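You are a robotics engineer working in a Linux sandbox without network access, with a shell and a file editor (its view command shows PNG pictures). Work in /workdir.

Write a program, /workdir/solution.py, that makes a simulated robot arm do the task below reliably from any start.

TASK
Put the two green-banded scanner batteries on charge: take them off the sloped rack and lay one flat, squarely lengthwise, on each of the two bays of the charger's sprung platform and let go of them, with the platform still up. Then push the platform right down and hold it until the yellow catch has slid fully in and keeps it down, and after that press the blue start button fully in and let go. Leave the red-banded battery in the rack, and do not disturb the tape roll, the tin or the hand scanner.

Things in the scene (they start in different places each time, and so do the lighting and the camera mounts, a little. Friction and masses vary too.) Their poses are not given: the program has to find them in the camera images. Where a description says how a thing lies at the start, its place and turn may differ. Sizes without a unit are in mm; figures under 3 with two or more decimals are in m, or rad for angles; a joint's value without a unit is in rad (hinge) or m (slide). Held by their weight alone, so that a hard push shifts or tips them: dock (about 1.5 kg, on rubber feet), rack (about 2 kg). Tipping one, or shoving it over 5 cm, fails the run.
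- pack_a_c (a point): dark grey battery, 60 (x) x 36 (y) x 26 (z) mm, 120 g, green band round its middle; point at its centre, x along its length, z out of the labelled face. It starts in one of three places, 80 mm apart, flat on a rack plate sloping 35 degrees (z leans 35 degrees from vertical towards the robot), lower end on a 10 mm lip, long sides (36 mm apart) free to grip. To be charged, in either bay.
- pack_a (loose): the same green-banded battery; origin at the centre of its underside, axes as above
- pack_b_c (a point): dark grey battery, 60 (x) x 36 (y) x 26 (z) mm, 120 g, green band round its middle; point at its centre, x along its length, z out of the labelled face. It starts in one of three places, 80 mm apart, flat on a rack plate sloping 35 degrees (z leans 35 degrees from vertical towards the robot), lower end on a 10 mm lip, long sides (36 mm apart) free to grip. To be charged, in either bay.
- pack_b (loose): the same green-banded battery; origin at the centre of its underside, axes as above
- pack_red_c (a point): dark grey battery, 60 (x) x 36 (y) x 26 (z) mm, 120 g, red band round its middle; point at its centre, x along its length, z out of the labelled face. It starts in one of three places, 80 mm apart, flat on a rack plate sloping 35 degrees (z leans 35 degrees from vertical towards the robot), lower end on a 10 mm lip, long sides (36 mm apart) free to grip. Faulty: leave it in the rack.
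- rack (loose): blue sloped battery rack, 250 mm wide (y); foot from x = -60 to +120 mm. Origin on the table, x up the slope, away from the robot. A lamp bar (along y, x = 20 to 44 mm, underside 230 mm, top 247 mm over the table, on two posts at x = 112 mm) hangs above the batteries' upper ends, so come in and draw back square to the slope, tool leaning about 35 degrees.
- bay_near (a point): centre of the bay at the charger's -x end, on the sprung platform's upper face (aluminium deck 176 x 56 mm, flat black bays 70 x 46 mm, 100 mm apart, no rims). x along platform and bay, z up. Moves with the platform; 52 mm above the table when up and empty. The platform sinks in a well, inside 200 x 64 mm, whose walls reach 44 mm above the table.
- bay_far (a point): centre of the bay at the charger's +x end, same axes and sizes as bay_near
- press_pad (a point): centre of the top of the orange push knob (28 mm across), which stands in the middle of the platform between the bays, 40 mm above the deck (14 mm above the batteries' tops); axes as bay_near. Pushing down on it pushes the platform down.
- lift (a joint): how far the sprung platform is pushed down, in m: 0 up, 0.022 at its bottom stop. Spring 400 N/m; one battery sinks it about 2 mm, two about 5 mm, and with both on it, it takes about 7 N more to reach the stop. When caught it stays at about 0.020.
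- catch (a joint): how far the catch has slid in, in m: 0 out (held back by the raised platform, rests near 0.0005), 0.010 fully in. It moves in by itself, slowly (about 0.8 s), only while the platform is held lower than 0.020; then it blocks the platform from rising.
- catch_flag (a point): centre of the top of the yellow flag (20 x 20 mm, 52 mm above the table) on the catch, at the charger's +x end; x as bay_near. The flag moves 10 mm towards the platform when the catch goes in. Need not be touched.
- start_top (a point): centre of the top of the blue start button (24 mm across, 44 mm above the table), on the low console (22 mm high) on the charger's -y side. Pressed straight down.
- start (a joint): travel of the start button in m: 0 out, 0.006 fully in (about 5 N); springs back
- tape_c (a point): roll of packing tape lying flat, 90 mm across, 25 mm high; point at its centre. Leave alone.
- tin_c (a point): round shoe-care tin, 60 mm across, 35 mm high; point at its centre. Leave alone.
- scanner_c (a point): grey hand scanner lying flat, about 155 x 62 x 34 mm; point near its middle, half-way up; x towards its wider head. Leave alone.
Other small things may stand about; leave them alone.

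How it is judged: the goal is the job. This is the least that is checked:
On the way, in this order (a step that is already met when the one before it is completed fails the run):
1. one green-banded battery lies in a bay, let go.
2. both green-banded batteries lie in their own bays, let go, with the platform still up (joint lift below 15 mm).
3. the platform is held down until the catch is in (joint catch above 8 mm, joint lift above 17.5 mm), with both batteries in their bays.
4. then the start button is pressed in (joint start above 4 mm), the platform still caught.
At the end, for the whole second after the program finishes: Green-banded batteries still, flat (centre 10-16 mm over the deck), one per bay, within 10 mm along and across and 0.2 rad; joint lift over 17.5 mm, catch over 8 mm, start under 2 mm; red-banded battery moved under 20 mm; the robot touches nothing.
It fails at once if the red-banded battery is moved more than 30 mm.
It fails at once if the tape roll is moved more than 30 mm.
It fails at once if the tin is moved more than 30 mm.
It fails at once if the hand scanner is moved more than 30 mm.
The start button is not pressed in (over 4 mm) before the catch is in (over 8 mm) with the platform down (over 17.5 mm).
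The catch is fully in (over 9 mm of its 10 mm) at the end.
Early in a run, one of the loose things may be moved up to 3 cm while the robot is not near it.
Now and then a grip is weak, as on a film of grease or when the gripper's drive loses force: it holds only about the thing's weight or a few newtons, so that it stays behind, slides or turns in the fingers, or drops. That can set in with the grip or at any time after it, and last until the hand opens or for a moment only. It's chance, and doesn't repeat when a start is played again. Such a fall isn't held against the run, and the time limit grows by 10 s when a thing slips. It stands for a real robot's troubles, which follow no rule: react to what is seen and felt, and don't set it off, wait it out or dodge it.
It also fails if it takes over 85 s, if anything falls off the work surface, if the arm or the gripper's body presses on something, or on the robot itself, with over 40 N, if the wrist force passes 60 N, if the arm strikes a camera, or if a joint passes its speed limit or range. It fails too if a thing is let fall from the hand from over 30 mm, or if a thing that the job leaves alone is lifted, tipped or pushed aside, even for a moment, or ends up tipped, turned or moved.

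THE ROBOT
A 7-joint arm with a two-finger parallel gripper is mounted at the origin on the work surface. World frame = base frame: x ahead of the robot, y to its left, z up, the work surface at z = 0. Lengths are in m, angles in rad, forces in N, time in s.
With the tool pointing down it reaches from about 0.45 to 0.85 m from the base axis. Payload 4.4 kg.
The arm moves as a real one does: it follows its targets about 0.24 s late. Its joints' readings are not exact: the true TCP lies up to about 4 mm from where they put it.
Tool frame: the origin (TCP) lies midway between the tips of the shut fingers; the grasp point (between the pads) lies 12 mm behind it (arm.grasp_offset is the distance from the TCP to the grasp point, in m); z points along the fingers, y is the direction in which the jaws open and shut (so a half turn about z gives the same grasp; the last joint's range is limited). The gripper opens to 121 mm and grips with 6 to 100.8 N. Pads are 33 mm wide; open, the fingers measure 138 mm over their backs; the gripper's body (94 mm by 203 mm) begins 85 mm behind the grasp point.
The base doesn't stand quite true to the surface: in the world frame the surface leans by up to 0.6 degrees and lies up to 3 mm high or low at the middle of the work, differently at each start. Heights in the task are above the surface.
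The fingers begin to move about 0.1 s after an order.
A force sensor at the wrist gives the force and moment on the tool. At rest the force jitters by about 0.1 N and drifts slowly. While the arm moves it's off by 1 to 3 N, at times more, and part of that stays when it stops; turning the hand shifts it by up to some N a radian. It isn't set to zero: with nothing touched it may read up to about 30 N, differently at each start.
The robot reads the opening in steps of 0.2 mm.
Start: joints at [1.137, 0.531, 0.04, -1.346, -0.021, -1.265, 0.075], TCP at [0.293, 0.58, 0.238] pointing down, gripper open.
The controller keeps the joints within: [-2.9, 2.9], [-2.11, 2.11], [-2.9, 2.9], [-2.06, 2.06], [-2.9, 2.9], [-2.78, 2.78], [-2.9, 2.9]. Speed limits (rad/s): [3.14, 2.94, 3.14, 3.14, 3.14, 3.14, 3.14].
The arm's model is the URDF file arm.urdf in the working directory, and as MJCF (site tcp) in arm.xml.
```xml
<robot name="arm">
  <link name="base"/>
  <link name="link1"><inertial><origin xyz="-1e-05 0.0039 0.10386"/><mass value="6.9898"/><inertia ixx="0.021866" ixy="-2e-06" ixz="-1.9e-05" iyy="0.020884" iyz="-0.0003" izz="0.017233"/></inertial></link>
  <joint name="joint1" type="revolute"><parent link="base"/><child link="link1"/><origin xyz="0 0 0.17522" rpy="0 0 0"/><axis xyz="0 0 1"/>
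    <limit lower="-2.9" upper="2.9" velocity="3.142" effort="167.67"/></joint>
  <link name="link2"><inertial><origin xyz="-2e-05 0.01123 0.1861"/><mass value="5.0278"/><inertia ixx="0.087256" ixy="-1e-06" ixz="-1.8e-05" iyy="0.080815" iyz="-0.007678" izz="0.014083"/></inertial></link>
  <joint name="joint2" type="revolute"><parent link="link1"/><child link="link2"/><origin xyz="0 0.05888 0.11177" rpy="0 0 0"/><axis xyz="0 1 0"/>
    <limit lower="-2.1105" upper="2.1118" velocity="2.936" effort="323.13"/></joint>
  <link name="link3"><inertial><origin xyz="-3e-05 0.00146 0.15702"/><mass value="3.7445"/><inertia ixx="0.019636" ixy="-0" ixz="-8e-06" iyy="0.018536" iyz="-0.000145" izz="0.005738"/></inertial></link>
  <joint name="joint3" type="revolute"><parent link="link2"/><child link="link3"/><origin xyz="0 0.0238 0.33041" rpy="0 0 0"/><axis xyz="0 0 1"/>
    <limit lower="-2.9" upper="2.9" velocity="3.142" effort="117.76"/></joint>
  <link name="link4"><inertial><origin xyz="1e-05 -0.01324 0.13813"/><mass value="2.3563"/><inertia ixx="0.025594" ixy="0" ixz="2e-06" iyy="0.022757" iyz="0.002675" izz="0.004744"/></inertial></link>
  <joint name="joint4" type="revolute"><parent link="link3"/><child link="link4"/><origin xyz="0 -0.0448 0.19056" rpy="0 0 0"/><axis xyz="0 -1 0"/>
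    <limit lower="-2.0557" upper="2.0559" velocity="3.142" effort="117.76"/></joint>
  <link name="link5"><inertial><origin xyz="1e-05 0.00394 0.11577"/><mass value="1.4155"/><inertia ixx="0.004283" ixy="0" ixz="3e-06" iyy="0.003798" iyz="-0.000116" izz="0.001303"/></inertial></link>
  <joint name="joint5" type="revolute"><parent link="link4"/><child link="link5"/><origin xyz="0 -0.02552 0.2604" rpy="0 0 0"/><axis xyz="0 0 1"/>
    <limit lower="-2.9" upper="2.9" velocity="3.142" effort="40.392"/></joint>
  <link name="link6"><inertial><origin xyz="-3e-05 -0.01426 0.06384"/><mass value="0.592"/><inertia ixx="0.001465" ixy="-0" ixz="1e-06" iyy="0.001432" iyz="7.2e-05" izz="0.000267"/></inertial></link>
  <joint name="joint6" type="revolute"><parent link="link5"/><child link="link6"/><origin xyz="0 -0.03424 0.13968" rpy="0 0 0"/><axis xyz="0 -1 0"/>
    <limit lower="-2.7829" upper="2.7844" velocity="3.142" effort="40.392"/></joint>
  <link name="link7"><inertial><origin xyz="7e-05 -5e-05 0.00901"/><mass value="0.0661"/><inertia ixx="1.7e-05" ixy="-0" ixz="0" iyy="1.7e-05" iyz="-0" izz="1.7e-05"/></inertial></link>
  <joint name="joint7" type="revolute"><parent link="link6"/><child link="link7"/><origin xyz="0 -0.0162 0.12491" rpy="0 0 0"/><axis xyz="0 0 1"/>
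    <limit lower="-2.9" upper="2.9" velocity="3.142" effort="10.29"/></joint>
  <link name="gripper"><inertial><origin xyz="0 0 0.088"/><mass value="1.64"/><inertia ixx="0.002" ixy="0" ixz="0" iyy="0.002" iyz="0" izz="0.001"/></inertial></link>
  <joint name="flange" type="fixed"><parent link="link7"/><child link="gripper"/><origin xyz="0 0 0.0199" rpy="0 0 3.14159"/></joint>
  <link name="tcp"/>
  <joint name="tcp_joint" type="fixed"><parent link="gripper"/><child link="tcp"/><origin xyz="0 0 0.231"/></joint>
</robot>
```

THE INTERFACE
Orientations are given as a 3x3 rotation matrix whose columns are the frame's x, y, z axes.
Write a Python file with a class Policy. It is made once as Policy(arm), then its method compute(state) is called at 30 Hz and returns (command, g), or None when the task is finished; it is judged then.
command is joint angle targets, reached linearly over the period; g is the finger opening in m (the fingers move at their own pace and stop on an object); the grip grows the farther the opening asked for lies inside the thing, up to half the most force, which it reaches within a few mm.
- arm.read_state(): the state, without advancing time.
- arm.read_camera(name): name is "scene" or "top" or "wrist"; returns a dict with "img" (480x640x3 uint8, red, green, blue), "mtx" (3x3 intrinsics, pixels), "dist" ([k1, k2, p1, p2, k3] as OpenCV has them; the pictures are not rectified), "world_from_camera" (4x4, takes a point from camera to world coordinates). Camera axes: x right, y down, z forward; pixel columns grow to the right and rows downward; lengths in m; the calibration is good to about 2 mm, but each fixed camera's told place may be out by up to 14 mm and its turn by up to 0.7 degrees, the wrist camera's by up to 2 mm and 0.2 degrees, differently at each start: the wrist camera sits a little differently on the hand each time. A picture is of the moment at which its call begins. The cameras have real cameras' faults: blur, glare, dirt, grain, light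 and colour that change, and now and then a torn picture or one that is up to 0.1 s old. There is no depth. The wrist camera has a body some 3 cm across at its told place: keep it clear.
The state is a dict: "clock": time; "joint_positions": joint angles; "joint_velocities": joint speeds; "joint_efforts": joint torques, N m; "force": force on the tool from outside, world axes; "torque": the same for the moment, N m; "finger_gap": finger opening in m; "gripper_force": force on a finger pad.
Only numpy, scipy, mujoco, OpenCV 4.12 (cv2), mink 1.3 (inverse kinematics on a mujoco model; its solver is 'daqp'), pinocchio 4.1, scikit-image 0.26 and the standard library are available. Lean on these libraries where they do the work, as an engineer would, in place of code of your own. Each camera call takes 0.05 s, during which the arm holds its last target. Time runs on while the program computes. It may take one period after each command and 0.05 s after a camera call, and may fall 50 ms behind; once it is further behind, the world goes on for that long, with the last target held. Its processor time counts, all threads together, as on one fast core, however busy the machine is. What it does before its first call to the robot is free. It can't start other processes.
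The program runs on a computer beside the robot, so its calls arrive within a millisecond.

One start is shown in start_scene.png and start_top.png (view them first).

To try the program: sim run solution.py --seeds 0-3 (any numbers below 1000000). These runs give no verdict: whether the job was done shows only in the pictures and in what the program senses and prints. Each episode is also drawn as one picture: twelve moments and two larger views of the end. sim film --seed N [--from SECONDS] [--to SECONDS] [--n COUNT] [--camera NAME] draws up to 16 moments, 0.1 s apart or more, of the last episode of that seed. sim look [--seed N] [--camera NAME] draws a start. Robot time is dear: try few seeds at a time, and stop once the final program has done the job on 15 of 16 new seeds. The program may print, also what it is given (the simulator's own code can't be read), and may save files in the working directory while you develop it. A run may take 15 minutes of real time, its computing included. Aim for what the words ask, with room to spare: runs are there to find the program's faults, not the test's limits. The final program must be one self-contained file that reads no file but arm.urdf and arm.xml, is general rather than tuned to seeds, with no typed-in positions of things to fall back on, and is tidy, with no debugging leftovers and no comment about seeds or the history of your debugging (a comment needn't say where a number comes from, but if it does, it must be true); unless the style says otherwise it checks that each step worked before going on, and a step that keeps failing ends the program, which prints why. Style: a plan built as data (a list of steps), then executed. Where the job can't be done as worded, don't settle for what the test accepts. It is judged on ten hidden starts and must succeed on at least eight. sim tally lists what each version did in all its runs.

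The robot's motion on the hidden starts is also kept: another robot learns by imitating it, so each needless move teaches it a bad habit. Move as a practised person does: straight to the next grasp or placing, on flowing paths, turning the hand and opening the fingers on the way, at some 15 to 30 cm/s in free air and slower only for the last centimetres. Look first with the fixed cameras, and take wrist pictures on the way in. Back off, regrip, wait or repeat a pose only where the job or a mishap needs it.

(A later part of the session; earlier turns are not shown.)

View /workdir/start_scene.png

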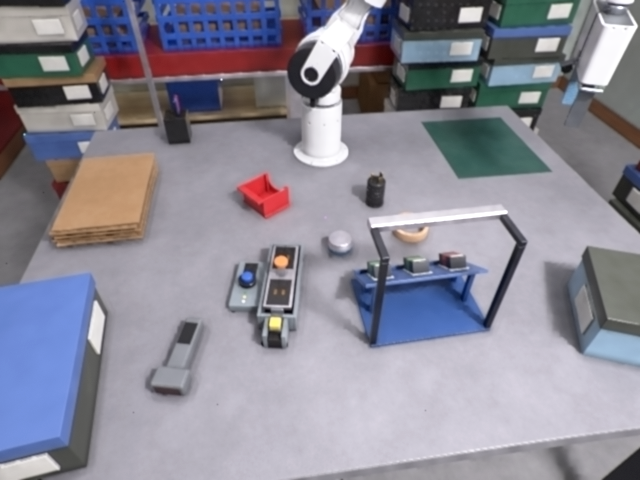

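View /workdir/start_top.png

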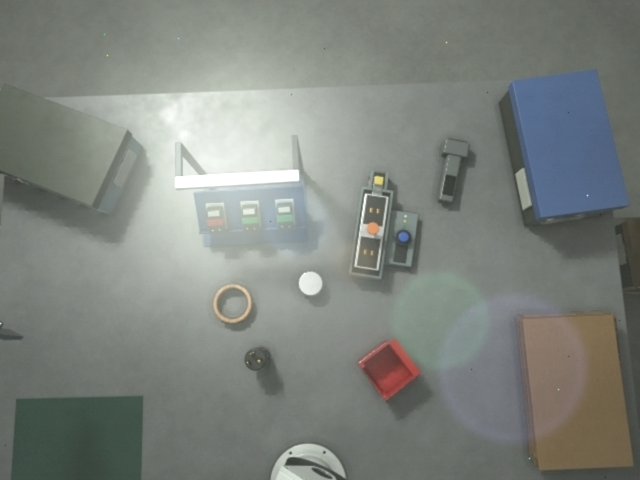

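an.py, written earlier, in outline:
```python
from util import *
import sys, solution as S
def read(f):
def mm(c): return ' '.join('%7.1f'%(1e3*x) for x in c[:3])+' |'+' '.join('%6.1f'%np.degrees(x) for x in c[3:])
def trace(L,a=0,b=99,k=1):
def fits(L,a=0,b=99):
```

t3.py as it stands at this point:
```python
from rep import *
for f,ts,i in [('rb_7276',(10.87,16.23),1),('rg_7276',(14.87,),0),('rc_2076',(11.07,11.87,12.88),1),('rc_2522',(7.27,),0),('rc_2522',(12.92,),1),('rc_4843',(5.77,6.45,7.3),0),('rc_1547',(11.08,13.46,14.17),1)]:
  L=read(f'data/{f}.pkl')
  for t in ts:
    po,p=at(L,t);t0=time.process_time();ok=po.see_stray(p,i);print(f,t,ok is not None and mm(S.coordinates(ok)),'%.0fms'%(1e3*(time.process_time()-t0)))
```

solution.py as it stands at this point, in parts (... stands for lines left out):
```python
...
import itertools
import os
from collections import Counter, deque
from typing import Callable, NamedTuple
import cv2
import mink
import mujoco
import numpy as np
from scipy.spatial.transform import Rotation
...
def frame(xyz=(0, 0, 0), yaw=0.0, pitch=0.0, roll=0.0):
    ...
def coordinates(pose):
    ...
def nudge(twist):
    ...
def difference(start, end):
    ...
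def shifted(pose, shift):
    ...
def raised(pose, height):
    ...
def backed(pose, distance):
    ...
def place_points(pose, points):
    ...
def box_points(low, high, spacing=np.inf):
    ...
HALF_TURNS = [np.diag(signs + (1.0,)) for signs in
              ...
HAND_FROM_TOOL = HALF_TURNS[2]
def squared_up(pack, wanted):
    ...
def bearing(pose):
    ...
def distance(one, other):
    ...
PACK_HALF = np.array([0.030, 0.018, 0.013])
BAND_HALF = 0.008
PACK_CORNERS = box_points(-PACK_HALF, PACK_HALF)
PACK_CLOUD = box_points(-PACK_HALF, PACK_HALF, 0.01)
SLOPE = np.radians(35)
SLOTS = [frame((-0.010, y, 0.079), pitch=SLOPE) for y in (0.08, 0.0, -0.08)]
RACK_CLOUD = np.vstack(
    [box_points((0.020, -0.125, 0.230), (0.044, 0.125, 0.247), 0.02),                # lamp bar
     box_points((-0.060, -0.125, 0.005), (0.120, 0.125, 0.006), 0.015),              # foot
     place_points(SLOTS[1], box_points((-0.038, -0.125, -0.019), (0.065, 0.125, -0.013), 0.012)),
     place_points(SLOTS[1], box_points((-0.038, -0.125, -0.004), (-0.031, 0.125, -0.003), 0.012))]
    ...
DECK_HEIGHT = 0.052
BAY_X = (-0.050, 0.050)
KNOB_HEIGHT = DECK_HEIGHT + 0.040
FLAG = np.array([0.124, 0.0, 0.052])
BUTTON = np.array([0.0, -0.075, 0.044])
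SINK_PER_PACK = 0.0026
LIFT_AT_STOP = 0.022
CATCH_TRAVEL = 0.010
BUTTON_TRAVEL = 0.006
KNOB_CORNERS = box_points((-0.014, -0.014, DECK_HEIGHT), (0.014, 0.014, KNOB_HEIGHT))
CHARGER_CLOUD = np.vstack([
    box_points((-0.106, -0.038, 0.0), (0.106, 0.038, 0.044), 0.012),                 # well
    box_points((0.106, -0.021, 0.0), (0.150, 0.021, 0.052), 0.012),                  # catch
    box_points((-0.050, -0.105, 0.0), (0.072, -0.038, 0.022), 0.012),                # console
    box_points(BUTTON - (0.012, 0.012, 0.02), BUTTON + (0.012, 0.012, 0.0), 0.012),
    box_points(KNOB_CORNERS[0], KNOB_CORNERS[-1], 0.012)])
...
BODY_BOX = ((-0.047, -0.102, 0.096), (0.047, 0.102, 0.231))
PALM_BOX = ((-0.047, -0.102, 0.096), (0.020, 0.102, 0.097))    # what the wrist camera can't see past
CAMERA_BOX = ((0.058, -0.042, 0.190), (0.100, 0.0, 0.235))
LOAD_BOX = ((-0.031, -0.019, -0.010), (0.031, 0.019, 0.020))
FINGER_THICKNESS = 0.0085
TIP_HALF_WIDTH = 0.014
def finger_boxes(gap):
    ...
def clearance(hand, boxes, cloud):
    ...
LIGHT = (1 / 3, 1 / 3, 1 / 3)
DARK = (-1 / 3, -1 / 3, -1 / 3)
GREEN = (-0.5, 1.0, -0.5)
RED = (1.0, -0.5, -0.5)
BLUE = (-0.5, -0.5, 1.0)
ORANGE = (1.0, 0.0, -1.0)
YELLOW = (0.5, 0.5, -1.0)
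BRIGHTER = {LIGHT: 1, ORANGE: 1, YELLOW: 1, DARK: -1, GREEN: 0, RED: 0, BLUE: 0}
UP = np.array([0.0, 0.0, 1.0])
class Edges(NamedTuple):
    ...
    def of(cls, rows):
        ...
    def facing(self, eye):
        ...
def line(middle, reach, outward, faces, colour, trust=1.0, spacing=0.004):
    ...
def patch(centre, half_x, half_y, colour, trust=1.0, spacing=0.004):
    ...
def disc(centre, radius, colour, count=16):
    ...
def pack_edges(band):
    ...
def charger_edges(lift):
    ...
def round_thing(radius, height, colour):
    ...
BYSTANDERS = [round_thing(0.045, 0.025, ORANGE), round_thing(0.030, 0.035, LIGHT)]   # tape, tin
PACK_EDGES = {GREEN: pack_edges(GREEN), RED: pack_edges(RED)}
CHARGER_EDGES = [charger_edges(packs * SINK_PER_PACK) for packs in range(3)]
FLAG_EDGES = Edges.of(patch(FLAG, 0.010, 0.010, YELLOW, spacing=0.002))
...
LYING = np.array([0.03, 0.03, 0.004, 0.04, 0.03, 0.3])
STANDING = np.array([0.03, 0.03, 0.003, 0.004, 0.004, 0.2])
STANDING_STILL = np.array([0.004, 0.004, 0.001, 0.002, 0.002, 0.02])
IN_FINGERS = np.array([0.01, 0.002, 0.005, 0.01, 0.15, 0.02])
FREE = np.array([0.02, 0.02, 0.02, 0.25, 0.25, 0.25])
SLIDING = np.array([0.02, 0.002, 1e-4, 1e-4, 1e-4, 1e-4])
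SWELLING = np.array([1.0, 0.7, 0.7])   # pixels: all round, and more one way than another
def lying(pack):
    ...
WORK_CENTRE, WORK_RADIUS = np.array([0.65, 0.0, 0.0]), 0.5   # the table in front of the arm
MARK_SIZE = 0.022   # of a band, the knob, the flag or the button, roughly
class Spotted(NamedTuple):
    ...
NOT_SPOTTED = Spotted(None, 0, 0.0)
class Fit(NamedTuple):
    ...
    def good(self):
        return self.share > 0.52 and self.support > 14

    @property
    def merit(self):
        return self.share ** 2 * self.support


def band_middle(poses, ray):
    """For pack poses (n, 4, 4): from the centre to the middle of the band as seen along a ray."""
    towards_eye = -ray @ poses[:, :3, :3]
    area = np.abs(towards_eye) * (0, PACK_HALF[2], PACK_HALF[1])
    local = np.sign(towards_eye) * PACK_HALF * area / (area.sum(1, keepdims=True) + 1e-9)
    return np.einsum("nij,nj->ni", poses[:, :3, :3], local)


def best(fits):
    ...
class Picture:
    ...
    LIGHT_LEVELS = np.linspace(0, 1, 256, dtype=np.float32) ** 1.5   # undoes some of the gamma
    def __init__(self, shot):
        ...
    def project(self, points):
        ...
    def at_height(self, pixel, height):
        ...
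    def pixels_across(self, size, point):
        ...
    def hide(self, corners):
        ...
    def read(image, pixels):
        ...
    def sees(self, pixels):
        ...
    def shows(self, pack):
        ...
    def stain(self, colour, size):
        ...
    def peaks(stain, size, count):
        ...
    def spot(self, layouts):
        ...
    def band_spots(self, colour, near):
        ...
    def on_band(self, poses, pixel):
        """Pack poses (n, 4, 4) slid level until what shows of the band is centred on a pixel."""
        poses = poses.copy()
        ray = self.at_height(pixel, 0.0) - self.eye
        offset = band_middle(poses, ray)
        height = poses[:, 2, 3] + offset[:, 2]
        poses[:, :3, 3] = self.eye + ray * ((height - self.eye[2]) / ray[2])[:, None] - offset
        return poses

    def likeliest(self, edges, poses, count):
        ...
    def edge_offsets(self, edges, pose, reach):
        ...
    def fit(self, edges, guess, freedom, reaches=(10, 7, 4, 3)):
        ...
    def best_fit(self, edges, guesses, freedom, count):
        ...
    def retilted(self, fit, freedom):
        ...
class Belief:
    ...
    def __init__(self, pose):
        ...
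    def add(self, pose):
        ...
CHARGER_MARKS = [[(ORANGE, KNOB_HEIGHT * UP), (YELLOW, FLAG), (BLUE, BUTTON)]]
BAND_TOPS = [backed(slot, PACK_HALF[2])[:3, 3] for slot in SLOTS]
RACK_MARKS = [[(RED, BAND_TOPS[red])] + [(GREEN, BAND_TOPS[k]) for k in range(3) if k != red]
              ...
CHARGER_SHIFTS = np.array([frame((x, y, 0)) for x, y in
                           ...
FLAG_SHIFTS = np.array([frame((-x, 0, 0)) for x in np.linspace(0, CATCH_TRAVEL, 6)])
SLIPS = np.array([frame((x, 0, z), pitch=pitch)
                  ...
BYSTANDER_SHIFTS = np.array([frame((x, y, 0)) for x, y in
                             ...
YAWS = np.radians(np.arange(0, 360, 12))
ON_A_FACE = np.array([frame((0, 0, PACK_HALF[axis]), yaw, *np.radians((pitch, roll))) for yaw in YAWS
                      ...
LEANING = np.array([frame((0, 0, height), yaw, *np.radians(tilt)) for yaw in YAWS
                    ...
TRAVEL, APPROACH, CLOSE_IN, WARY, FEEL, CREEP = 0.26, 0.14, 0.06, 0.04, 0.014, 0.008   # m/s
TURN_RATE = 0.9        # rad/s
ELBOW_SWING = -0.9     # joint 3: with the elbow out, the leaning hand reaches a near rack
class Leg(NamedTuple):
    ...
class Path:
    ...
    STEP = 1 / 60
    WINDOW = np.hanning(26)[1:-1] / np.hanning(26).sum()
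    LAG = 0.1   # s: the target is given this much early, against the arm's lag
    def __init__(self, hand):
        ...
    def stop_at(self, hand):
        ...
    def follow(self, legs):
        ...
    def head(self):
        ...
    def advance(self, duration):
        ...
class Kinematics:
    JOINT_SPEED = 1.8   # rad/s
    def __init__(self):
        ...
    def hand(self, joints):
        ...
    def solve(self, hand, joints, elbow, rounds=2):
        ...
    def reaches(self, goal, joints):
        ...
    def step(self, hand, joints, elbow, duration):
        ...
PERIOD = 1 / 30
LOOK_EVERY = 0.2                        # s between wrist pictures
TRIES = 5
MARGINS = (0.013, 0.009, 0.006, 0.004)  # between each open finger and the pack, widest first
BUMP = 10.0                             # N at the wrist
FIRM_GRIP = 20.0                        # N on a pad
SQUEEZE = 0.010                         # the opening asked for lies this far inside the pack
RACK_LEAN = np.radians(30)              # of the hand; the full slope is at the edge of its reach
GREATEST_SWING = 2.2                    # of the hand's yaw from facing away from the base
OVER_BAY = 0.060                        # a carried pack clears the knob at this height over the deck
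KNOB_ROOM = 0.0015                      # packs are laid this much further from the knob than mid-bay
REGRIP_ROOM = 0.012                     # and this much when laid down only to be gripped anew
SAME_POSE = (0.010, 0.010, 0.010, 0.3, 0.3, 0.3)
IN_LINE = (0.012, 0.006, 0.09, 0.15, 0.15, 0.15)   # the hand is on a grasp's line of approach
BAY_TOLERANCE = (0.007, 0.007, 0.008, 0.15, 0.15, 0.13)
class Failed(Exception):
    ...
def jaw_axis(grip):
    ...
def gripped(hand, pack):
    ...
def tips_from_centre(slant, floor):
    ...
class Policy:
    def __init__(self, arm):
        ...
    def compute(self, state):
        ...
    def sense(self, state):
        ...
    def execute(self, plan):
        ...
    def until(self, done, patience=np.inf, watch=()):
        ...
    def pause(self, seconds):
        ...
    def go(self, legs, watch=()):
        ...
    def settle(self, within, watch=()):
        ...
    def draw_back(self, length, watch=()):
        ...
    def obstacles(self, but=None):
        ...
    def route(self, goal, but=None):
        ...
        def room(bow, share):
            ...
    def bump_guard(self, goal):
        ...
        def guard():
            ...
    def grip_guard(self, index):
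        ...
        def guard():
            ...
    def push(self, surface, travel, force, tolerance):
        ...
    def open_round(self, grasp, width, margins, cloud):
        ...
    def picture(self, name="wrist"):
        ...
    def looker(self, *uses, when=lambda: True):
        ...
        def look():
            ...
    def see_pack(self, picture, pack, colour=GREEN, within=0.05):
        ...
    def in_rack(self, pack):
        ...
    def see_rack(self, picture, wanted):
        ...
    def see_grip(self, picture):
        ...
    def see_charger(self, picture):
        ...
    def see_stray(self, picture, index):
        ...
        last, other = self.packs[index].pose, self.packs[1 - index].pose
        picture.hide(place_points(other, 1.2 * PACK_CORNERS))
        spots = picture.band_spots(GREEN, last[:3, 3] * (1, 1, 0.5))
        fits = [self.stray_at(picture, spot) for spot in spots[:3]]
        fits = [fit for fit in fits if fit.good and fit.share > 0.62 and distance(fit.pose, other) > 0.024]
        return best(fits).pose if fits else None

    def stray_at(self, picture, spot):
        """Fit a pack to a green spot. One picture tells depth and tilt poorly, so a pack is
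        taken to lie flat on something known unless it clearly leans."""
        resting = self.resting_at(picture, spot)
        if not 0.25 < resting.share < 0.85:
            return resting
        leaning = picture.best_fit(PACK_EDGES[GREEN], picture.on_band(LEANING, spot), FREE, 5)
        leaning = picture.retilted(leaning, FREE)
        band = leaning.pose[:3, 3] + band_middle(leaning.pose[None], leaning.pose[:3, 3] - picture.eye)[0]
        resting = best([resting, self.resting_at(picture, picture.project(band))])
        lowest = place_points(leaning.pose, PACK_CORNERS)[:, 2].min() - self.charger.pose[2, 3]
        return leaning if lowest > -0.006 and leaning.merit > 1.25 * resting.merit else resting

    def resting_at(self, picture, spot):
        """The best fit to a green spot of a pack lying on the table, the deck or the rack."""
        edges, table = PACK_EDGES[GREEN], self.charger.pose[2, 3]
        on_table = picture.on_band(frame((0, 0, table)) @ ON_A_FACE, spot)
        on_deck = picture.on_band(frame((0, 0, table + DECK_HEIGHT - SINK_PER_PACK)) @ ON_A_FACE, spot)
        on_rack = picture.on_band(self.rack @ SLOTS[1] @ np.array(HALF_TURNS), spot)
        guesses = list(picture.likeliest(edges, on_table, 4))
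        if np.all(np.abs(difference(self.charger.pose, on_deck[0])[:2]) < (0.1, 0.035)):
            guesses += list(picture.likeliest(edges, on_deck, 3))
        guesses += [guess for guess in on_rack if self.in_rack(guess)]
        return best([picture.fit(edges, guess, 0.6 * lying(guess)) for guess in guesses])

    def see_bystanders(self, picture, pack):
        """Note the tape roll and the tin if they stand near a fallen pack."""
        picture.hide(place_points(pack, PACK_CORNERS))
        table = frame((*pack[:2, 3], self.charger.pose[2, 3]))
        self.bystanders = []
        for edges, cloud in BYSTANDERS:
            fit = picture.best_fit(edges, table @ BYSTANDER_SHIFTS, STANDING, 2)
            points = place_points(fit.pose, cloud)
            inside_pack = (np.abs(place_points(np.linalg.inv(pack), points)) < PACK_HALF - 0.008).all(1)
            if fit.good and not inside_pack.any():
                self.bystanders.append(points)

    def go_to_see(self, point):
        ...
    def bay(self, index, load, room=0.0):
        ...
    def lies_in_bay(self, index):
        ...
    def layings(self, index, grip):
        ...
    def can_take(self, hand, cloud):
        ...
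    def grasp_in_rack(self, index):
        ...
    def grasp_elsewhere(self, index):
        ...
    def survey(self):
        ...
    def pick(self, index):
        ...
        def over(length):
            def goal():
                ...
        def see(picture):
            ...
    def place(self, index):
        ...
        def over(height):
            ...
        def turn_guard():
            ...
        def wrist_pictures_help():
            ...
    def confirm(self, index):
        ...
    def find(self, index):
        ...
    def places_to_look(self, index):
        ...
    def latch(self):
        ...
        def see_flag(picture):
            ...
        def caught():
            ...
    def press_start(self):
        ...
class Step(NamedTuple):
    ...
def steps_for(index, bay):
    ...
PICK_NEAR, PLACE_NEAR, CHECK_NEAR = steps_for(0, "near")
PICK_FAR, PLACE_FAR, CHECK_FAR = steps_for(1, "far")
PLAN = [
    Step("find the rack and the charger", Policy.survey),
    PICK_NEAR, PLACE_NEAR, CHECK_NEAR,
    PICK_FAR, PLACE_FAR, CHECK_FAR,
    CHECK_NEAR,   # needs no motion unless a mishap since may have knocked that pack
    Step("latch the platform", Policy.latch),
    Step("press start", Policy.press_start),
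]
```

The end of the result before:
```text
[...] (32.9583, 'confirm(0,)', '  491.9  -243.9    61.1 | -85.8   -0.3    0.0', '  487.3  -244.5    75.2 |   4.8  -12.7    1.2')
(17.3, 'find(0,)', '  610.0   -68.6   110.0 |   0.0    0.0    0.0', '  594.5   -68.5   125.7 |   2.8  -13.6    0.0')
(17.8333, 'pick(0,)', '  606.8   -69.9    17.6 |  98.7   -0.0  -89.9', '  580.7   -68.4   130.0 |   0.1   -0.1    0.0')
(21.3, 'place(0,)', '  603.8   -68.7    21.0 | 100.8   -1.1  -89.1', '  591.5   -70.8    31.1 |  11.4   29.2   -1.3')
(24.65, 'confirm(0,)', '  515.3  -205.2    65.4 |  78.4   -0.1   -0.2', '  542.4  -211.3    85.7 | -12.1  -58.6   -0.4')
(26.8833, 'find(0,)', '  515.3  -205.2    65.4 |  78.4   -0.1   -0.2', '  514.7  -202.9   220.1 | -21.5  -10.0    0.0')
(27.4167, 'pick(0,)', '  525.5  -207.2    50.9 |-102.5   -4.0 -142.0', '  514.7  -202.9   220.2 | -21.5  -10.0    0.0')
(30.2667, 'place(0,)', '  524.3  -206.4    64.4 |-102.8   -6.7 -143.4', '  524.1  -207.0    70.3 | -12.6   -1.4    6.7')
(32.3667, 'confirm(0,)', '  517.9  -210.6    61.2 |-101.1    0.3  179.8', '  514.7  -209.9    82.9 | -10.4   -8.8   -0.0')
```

```bash
cd /workdir; python -c "
from an import *
L=read('data/rh_2924.pkl');fits(L,25.7,25.8);sheet(L,[24.9,25.74,28.5],'m1.png')
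L=read('data/rh_7276.pkl');fits(L,27.4,27.5);sheet(L,[24.4,26.5,29.5],'m2.png')
cv2.imwrite('m.png',np.vstack([cv2.imread(f'm{i}.png') for i in (1,2)]))"| grep -v BAD
```

View /workdir/m.png

```text
25.74 find(0,)     G    490.7  -243.2    66.3 | 178.4    0.5   90.0 0.58  22  626ms
25.74 find(0,)     G    490.7  -243.2    66.3 |  -1.6   -0.4  -89.9 0.58  22  626ms
25.74 find(0,)     G    490.5  -245.8    66.3 |   1.0   -0.5  -90.1 0.71  28  626ms
25.74 find(0,)     G    489.9  -238.7    60.8 |   0.7    0.7   28.2 0.74  45  626ms
25.74 find(0,)     G    488.9  -237.9    59.8 |-177.1    3.3 -133.1 0.77  19  626ms
25.74 find(0,)     G    488.9  -237.9    59.8 |   2.9   -3.4  133.1 0.77  19  626ms
25.74 find(0,)     G    488.8  -238.6    57.6 |   2.8   -3.0  -39.0 0.70  51  626ms
25.74 find(0,)     G    489.5  -240.5    60.4 |-178.4    2.1   81.5 0.74  27  626ms
25.74 find(0,)     G    486.9  -245.8    54.6 |   7.8   -8.3  -54.5 0.63  14  626ms
25.74 find(0,)     G    488.1  -233.8    59.4 |   3.5   -4.8  -17.0 0.58  42  626ms
25.74 find(0,)     G    490.5  -245.9    66.4 |   0.9   -0.5  -90.1 0.70  27  626ms
25.74 find(0,)     G    490.5  -245.9    66.4 |-179.0    0.5   90.1 0.70  27  626ms
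25.74 find(0,)     G    490.7  -245.8    66.5 |-179.8    0.4   90.0 0.71  27  626ms
27.42 find(0,)     G    515.1  -202.3    16.3 |-103.9   -0.0  180.0 0.66  19  830ms
27.42 find(0,)     G    515.1  -202.3    16.3 |  76.1    0.0 -180.0 0.66  19  830ms
27.42 find(0,)     G    513.8  -202.1    16.3 |  81.6    0.0 -179.9 0.61  17  830ms
27.42 find(0,)     G    513.8  -202.1    16.3 | -98.3   -0.0  179.9 0.61  17  830ms
27.42 find(0,)     G    529.5  -210.9    65.3 |  79.9   -0.0 -179.8 0.76  22  830ms
27.42 find(0,)     G    529.5  -210.9    65.3 |-100.1    0.0  179.8 0.76  22  830ms
27.42 find(0,)     G    529.6  -211.1    65.3 |-102.1    0.0  179.9 0.73  21  830ms
27.42 find(0,)     G    525.5  -207.2    50.7 |-102.4   -4.2 -142.2 0.85  33  830ms
27.42 find(0,)     G    525.5  -207.2    50.7 |  77.6    4.1  142.3 0.85  33  830ms
27.42 find(0,)     G    525.1  -210.1    56.7 |  83.1   -4.9 -154.4 0.76  22  830ms
27.42 find(0,)     G    525.1  -210.1    56.6 | -96.9    5.0  154.4 0.76  22  830ms
27.42 find(0,)     G    525.5  -207.2    50.9 |-102.5   -4.0 -142.0 0.85  33  830ms
27.42 find(0,)     G    518.6  -205.1    48.2 |-101.6   -6.0 -162.0 0.72  28  830ms
27.42 find(0,)     G    526.4  -206.7    46.5 |-102.1   -5.5 -128.5 0.77  30  830ms
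27.42 find(0,)     G    523.3  -209.1    52.4 | -98.3    2.5 -131.3 0.54  21  830ms
27.42 find(0,)     G    521.2  -203.1    44.3 |-104.8  -12.3 -127.1 0.59  23  830ms
27.42 find(0,)     G    515.1  -202.3    16.3 |  76.0    0.0 -180.0 0.66  19  830ms
27.42 find(0,)     G    515.1  -202.3    16.3 |-104.0   -0.0  180.0 0.66  19  830ms
27.42 find(0,)     G    513.8  -202.1    16.3 |  81.7    0.0 -179.9 0.61  17  830ms
27.42 find(0,)     G    513.8  -202.1    16.3 | -98.3   -0.0  179.9 0.61  17  830ms
27.42 find(0,)     G    529.7  -211.1    65.3 |  79.2   -0.0 -179.8 0.74  21  830ms
27.42 find(0,)     G    529.7  -211.1    65.3 |-100.8    0.0  179.8 0.74  21  830ms
27.42 find(0,)     G    529.6  -211.1    65.3 |-102.1    0.0  179.9 0.73  21  830ms
```

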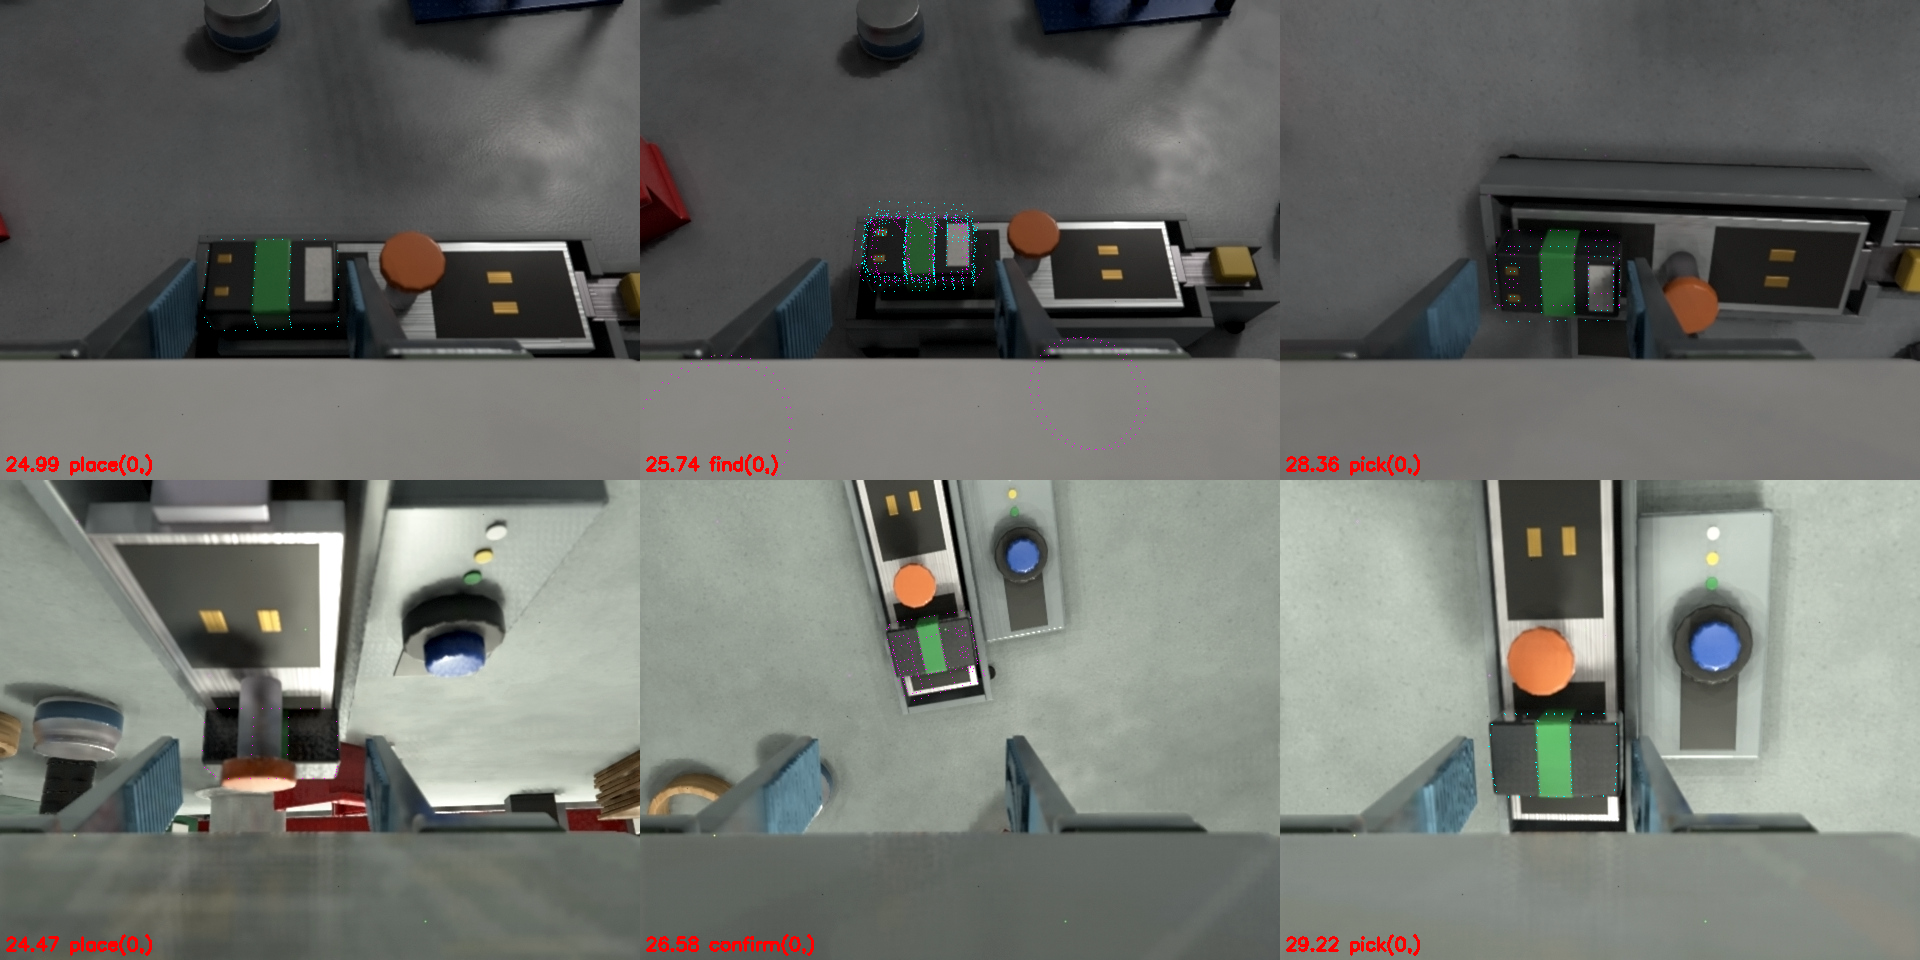

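```bash
cd /workdir; python - <<'E'
s=open('solution.py').read()
def rep(a,b):
    global s
    assert s.count(a)==1,(s.count(a),a); s=s.replace(a,b)
def between(a,b,new):
    global s
    i=s.index(a); j=s.index(b,i); s=s[:i]+new+s[j:]
between("    def stray_at(","    def see_bystanders(",'''    def stray_at(self, picture, spot):
        """Fit a pack to a green spot. One picture tells depth and tilt poorly, so a pack is
        taken to lie flat on the table, the deck or the rack unless it clearly leans."""
        edges, table = PACK_EDGES[GREEN], self.charger.pose[2, 3]
        floors = [table]
        on_deck = place_points(np.linalg.inv(self.charger.pose), picture.at_height(spot, table + 0.07)[None])
        if np.all(np.abs(on_deck[0, :2]) < (0.1, 0.035)):
            floors.append(table + DECK_HEIGHT - SINK_PER_PACK)
        on_rack = picture.on_band(self.rack @ SLOTS[1] @ np.array(HALF_TURNS), spot)
        guesses = [guess for guess in on_rack if self.in_rack(guess)]
        for floor in floors:
            flat = picture.on_band(frame((0, 0, floor)) @ ON_A_FACE, spot)
            flat = np.concatenate([frame((x, y, 0)) @ flat for x, y in
                                   ((0, 0), (0.006, 0), (-0.006, 0), (0, 0.006), (0, -0.006))])
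            guesses += list(picture.likeliest(edges, flat, 8))
        resting = best([picture.fit(edges, guess, 0.6 * lying(guess)) for guess in guesses])
        if not 0.25 < resting.share < 0.8:
            return resting
        leaning = picture.retilted(picture.best_fit(edges, picture.on_band(LEANING, spot), FREE, 5), FREE)
        sunk = place_points(leaning.pose, PACK_CORNERS)[:, 2].min() < table - 0.006
        clearly = leaning.share > resting.share + 0.12 and leaning.support > resting.support
        return leaning if clearly and not sunk else resting

''')
between("def band_middle(","def best(","")
rep('''        offset = band_middle(poses, ray)
''','''        towards_eye = -ray @ poses[:, :3, :3]
        area = np.abs(towards_eye) * (0, PACK_HALF[2], PACK_HALF[1])
        middle = np.sign(towards_eye) * PACK_HALF * area / (area.sum(1, keepdims=True) + 1e-9)
        offset = np.einsum("nij,nj->ni", poses[:, :3, :3], middle)
''')
open('solution.py','w').write(s)
E
sed -i "s/('rg_7276',(14.87,),0),/('rg_7276',(14.87,19.49,17.46),0),('rh_2924',(17.6,25.74),0),('rh_7276',(17.8,27.42,),0),('rd_3455',(6.08,),0),('rd_8123',(5.45,8.73),0),/" t3.py; OMP_NUM_THREADS=1 python t3.py; sed -n '1,/^# -* the job/p' solution.py | sed -n '100,290p'
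```

```text
rb_7276 10.87   691.8    88.2    80.0 |  12.2   34.9   -1.4 234ms
rb_7276 16.23   635.5  -232.5    63.5 | -12.6    0.1   -0.1 872ms
rg_7276 14.87 False 657ms
rg_7276 19.49   616.0   -66.9    29.0 | -49.1   89.6 -128.5 471ms
rg_7276 17.46   615.9   -67.8    29.5 | 141.3  -89.7  139.7 409ms
rh_2924 17.6   605.9   -92.8    17.6 | 101.7   -0.2  -89.9 491ms
rh_2924 25.74   489.9  -244.2    60.4 |   3.6    0.1   -0.0 354ms
rh_7276 17.8   607.7   -69.7    17.7 | 103.2   -0.1   90.1 1064ms
rh_7276 27.42   529.6  -210.9    65.3 |  79.8   -0.0 -179.8 989ms
rd_3455 6.08   453.3   -94.8    14.7 | -10.3    0.0   -0.2 935ms
rd_8123 5.45   556.1    13.2    13.9 |  29.8    0.1    0.0 225ms
rd_8123 8.73   556.6    12.4    14.4 |  29.3   -0.1    0.1 221ms
rc_2076 11.07 False 565ms
rc_2076 11.87   595.7  -110.0    12.1 | -39.4    0.2    0.1 708ms
rc_2076 12.88   595.8  -111.8    12.3 | -39.0    0.0    0.1 245ms
rc_2522 7.27   414.1   -98.5    62.9 |  -8.9    0.1   -0.1 649ms
rc_2522 12.92   550.6   -53.1    14.5 |  -3.2   -0.0   -0.2 613ms
rc_4843 5.77 False 530ms
rc_4843 6.45   413.7   299.9    12.9 |  -7.4    0.0    0.0 561ms
rc_4843 7.3   412.6   301.7    11.8 |  -7.3    0.3   -0.1 550ms
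rc_1547 11.08 False 1554ms
rc_1547 13.46   469.4   150.6    14.2 |-175.0   -0.1 -180.0 355ms
rc_1547 14.17   469.3   150.8    14.2 |   5.4    0.1  180.0 162ms
    return np.linalg.norm((one - other)[:3, 3])


# ---------------------------------------------------------------- the things' own dimensions

PACK_HALF = np.array([0.030, 0.018, 0.013])
BAND_HALF = 0.008
PACK_CORNERS = box_points(-PACK_HALF, PACK_HALF)
PACK_CLOUD = box_points(-PACK_HALF, PACK_HALF, 0.01)

SLOPE = np.radians(35)
SLOTS = [frame((-0.010, y, 0.079), pitch=SLOPE) for y in (0.08, 0.0, -0.08)]
RACK_CLOUD = np.vstack(
    [box_points((0.020, -0.125, 0.230), (0.044, 0.125, 0.247), 0.02),                # lamp bar
     box_points((-0.060, -0.125, 0.005), (0.120, 0.125, 0.006), 0.015),              # foot
     place_points(SLOTS[1], box_points((-0.038, -0.125, -0.019), (0.065, 0.125, -0.013), 0.012)),
     place_points(SLOTS[1], box_points((-0.038, -0.125, -0.004), (-0.031, 0.125, -0.003), 0.012))]
    + [box_points(low, high, 0.02) + (0, y, 0) for y in (-0.12, 0.12) for low, high in
       (((0.105, -0.007, 0.0), (0.119, 0.007, 0.247)),                               # posts
        ((0.044, -0.007, 0.230), (0.105, 0.007, 0.247)))])                           # their arms

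# The charger's frame lies on the table under the knob, x towards the catch.
DECK_HEIGHT = 0.052
BAY_X = (-0.050, 0.050)
KNOB_HEIGHT = DECK_HEIGHT + 0.040
FLAG = np.array([0.124, 0.0, 0.052])
BUTTON = np.array([0.0, -0.075, 0.044])
SINK_PER_PACK = 0.0026
LIFT_AT_STOP = 0.022
CATCH_TRAVEL = 0.010
BUTTON_TRAVEL = 0.006
KNOB_CORNERS = box_points((-0.014, -0.014, DECK_HEIGHT), (0.014, 0.014, KNOB_HEIGHT))
CHARGER_CLOUD = np.vstack([
    box_points((-0.106, -0.038, 0.0), (0.106, 0.038, 0.044), 0.012),                 # well
    box_points((0.106, -0.021, 0.0), (0.150, 0.021, 0.052), 0.012),                  # catch
    box_points((-0.050, -0.105, 0.0), (0.072, -0.038, 0.022), 0.012),                # console
    box_points(BUTTON - (0.012, 0.012, 0.02), BUTTON + (0.012, 0.012, 0.0), 0.012),
    box_points(KNOB_CORNERS[0], KNOB_CORNERS[-1], 0.012)])

# Boxes in the hand frame, as (lowest corner, highest corner).
BODY_BOX = ((-0.047, -0.102, 0.096), (0.047, 0.102, 0.231))
PALM_BOX = ((-0.047, -0.102, 0.096), (0.020, 0.102, 0.097))    # what the wrist camera can't see past
CAMERA_BOX = ((0.058, -0.042, 0.190), (0.100, 0.0, 0.235))
LOAD_BOX = ((-0.031, -0.019, -0.010), (0.031, 0.019, 0.020))
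FINGER_THICKNESS = 0.0085
TIP_HALF_WIDTH = 0.014


def finger_boxes(gap):
    inner, outer = gap / 2, gap / 2 + FINGER_THICKNESS
    return [((-0.0165, inner, 0.0), (0.0165, outer, 0.096)),
            ((-0.0165, -outer, 0.0), (0.0165, -inner, 0.096))]


def clearance(hand, boxes, cloud):
    """Least distance from the hand's boxes to a cloud of points and to the table."""
    local = place_points(np.linalg.inv(hand), cloud)
    least = np.inf
    for low, high in np.array(boxes):
        outside = np.abs(local - (low + high) / 2) - (high - low) / 2
        gaps = np.linalg.norm(np.maximum(outside, 0), axis=1) + np.minimum(outside.max(1), 0)
        lowest = hand[2, 3] + np.minimum(hand[2, :3] * low, hand[2, :3] * high).sum()
        least = min(least, gaps.min(initial=np.inf), lowest)
    return least


# ---------------------------------------------------------------- edge models

# A colour is a mix of red, green and blue that is greater on the thing than beside it.
LIGHT = (1 / 3, 1 / 3, 1 / 3)
DARK = (-1 / 3, -1 / 3, -1 / 3)
GREEN = (-0.5, 1.0, -0.5)
RED = (1.0, -0.5, -0.5)
BLUE = (-0.5, -0.5, 1.0)
ORANGE = (1.0, 0.0, -1.0)
YELLOW = (0.5, 0.5, -1.0)
BRIGHTER = {LIGHT: 1, ORANGE: 1, YELLOW: 1, DARK: -1, GREEN: 0, RED: 0, BLUE: 0}
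UP = np.array([0.0, 0.0, 1.0])


class Edges(NamedTuple):
    """Points on a thing's edges. A marking has one face twice; an outline has two faces."""
    point: np.ndarray
    along: np.ndarray
    outward: np.ndarray
    face: np.ndarray
    other_face: np.ndarray
    colour: np.ndarray
    brighter: np.ndarray
    trust: np.ndarray

    @classmethod
    def of(cls, rows):
        return cls(*(np.array(column, float) for column in zip(*rows)))

    def facing(self, eye):
        """Which points can be seen from a place (or several) given in the thing's frame."""
        sight = eye[..., None, :] - self.point
        sight /= np.linalg.norm(sight, axis=-1, keepdims=True)
        first, second = (sight * self.face).sum(-1), (sight * self.other_face).sum(-1)
        marking = (self.face == self.other_face).all(-1)
        return np.where(marking, first > 0.25, (first > 0) != (second > 0))


def line(middle, reach, outward, faces, colour, trust=1.0, spacing=0.004):
    """Edge points from middle - reach to middle + reach, staying off the corners."""
    length = 2 * np.linalg.norm(reach)
    count = max(1, round(length / spacing) - 1)
    unit = outward / np.linalg.norm(outward)
    return [(middle + share * reach, 2 * reach / length, unit, *faces, colour, BRIGHTER[colour], trust)
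            for share in np.linspace(-1, 1, count + 2)[1:-1]]


def patch(centre, half_x, half_y, colour, trust=1.0, spacing=0.004):
    """The border of a rectangle that faces up."""
    x, y = np.array([half_x, 0, 0]), np.array([0, half_y, 0])
    return [row for out, reach in ((x, y), (-x, y), (y, x), (-y, x))
            for row in line(np.add(centre, out), reach, out, (UP, UP), colour, trust, spacing)]


def disc(centre, radius, colour, count=16):
    """The border of a circle that faces up."""
    rays = [np.array([np.cos(a), np.sin(a), 0]) for a in np.arange(count) * 2 * np.pi / count]
    return [(centre + radius * ray, np.cross(UP, ray), ray, UP, UP, colour, 0, 1.0) for ray in rays]


def pack_edges(band):
    x, y, z = np.diag(PACK_HALF)
    unit = {axis: np.eye(3)[axis] for axis in range(3)}
    band_x = BAND_HALF * unit[0]
    rows = patch(z + (0.021, 0, 0), 0.006, 0.013, LIGHT, spacing=0.003)
    for side in (-1, 1):
        rows += patch(z + (-0.022, side * 0.008, 0), 0.003, 0.002, ORANGE, spacing=0.002)
    for a, b in itertools.product((-1, 1), repeat=2):
        face_y, face_z = a * unit[1], b * unit[2]
        rows += line(b * z + a * band_x, y, a * x, (face_z, face_z), band)
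        rows += line(a * y + b * band_x, z, b * x, (face_y, face_y), band)
        rows += line(a * y + b * z, band_x, face_y + face_z, (face_y, face_z), band, 0.7)
        for end in (-1, 1):
            rows += line(a * y + b * z + end * (x + band_x) / 2, (x - band_x) / 2,
                         face_y + face_z, (face_y, face_z), DARK, 0.3, 0.005)
        rows += line(a * x + b * z, y, a * unit[0] + face_z, (a * unit[0], face_z), DARK, 0.3, 0.006)
        rows += line(b * x + a * y, z, b * unit[0] + face_y, (b * unit[0], face_y), DARK, 0.3, 0.006)
    return Edges.of(rows)


def charger_edges(lift):
    deck = DECK_HEIGHT - lift
    rows = patch(FLAG, 0.010, 0.010, YELLOW) + disc(BUTTON, 0.0115, BLUE)
    rows += disc((KNOB_HEIGHT - lift) * UP, 0.0135, ORANGE)
    rows += patch(deck * UP, 0.088, 0.028, LIGHT, 0.4, 0.012)
    for x in BAY_X:
        rows += patch((x, 0, deck), 0.035, 0.023, DARK, 0.7, 0.008)
        for y in (-0.008, 0.008):
            rows += patch((x, y, deck), 0.006, 0.003, ORANGE)
    return Edges.of(rows)


def round_thing(radius, height, colour):
    """The rim of an upright cylinder, and a cloud of points that fills it."""
    cloud = box_points((-radius, -radius, 0), (radius, radius, height), 0.006)
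    return (Edges.of(disc(height * UP, radius, colour, 48)),
            cloud[np.linalg.norm(cloud[:, :2], axis=1) < radius + 0.002])


BYSTANDERS = [round_thing(0.045, 0.025, ORANGE), round_thing(0.030, 0.035, LIGHT)]   # tape, tin
PACK_EDGES = {GREEN: pack_edges(GREEN), RED: pack_edges(RED)}
CHARGER_EDGES = [charger_edges(packs * SINK_PER_PACK) for packs in range(3)]
FLAG_EDGES = Edges.of(patch(FLAG, 0.010, 0.010, YELLOW, spacing=0.002))

# How far a fit may stray from its guess: x, y, z and turns about them, in the thing's axes.
LYING = np.array([0.03, 0.03, 0.004, 0.04, 0.03, 0.3])
STANDING = np.array([0.03, 0.03, 0.003, 0.004, 0.004, 0.2])
STANDING_STILL = np.array([0.004, 0.004, 0.001, 0.002, 0.002, 0.02])
IN_FINGERS = np.array([0.01, 0.002, 0.005, 0.01, 0.15, 0.02])
FREE = np.array([0.02, 0.02, 0.02, 0.25, 0.25, 0.25])
SLIDING = np.array([0.02, 0.002, 1e-4, 1e-4, 1e-4, 1e-4])
SWELLING = np.array([1.0, 0.7, 0.7])   # pixels: all round, and more one way than another


def lying(pack):
    """LYING, for a pack that may have any of its axes upright."""
    upright = int(np.abs(pack[2, :3]).argmax())
    return np.roll(LYING.reshape(2, 3), upright - 2, axis=1).ravel()


# ---------------------------------------------------------------- pictures

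WORK_CENTRE, WORK_RADIUS = np.array([0.65, 0.0, 0.0]), 0.5   # the table in front of the arm
MARK_SIZE = 0.022   # of a band, the knob, the flag or the button, roughly
```

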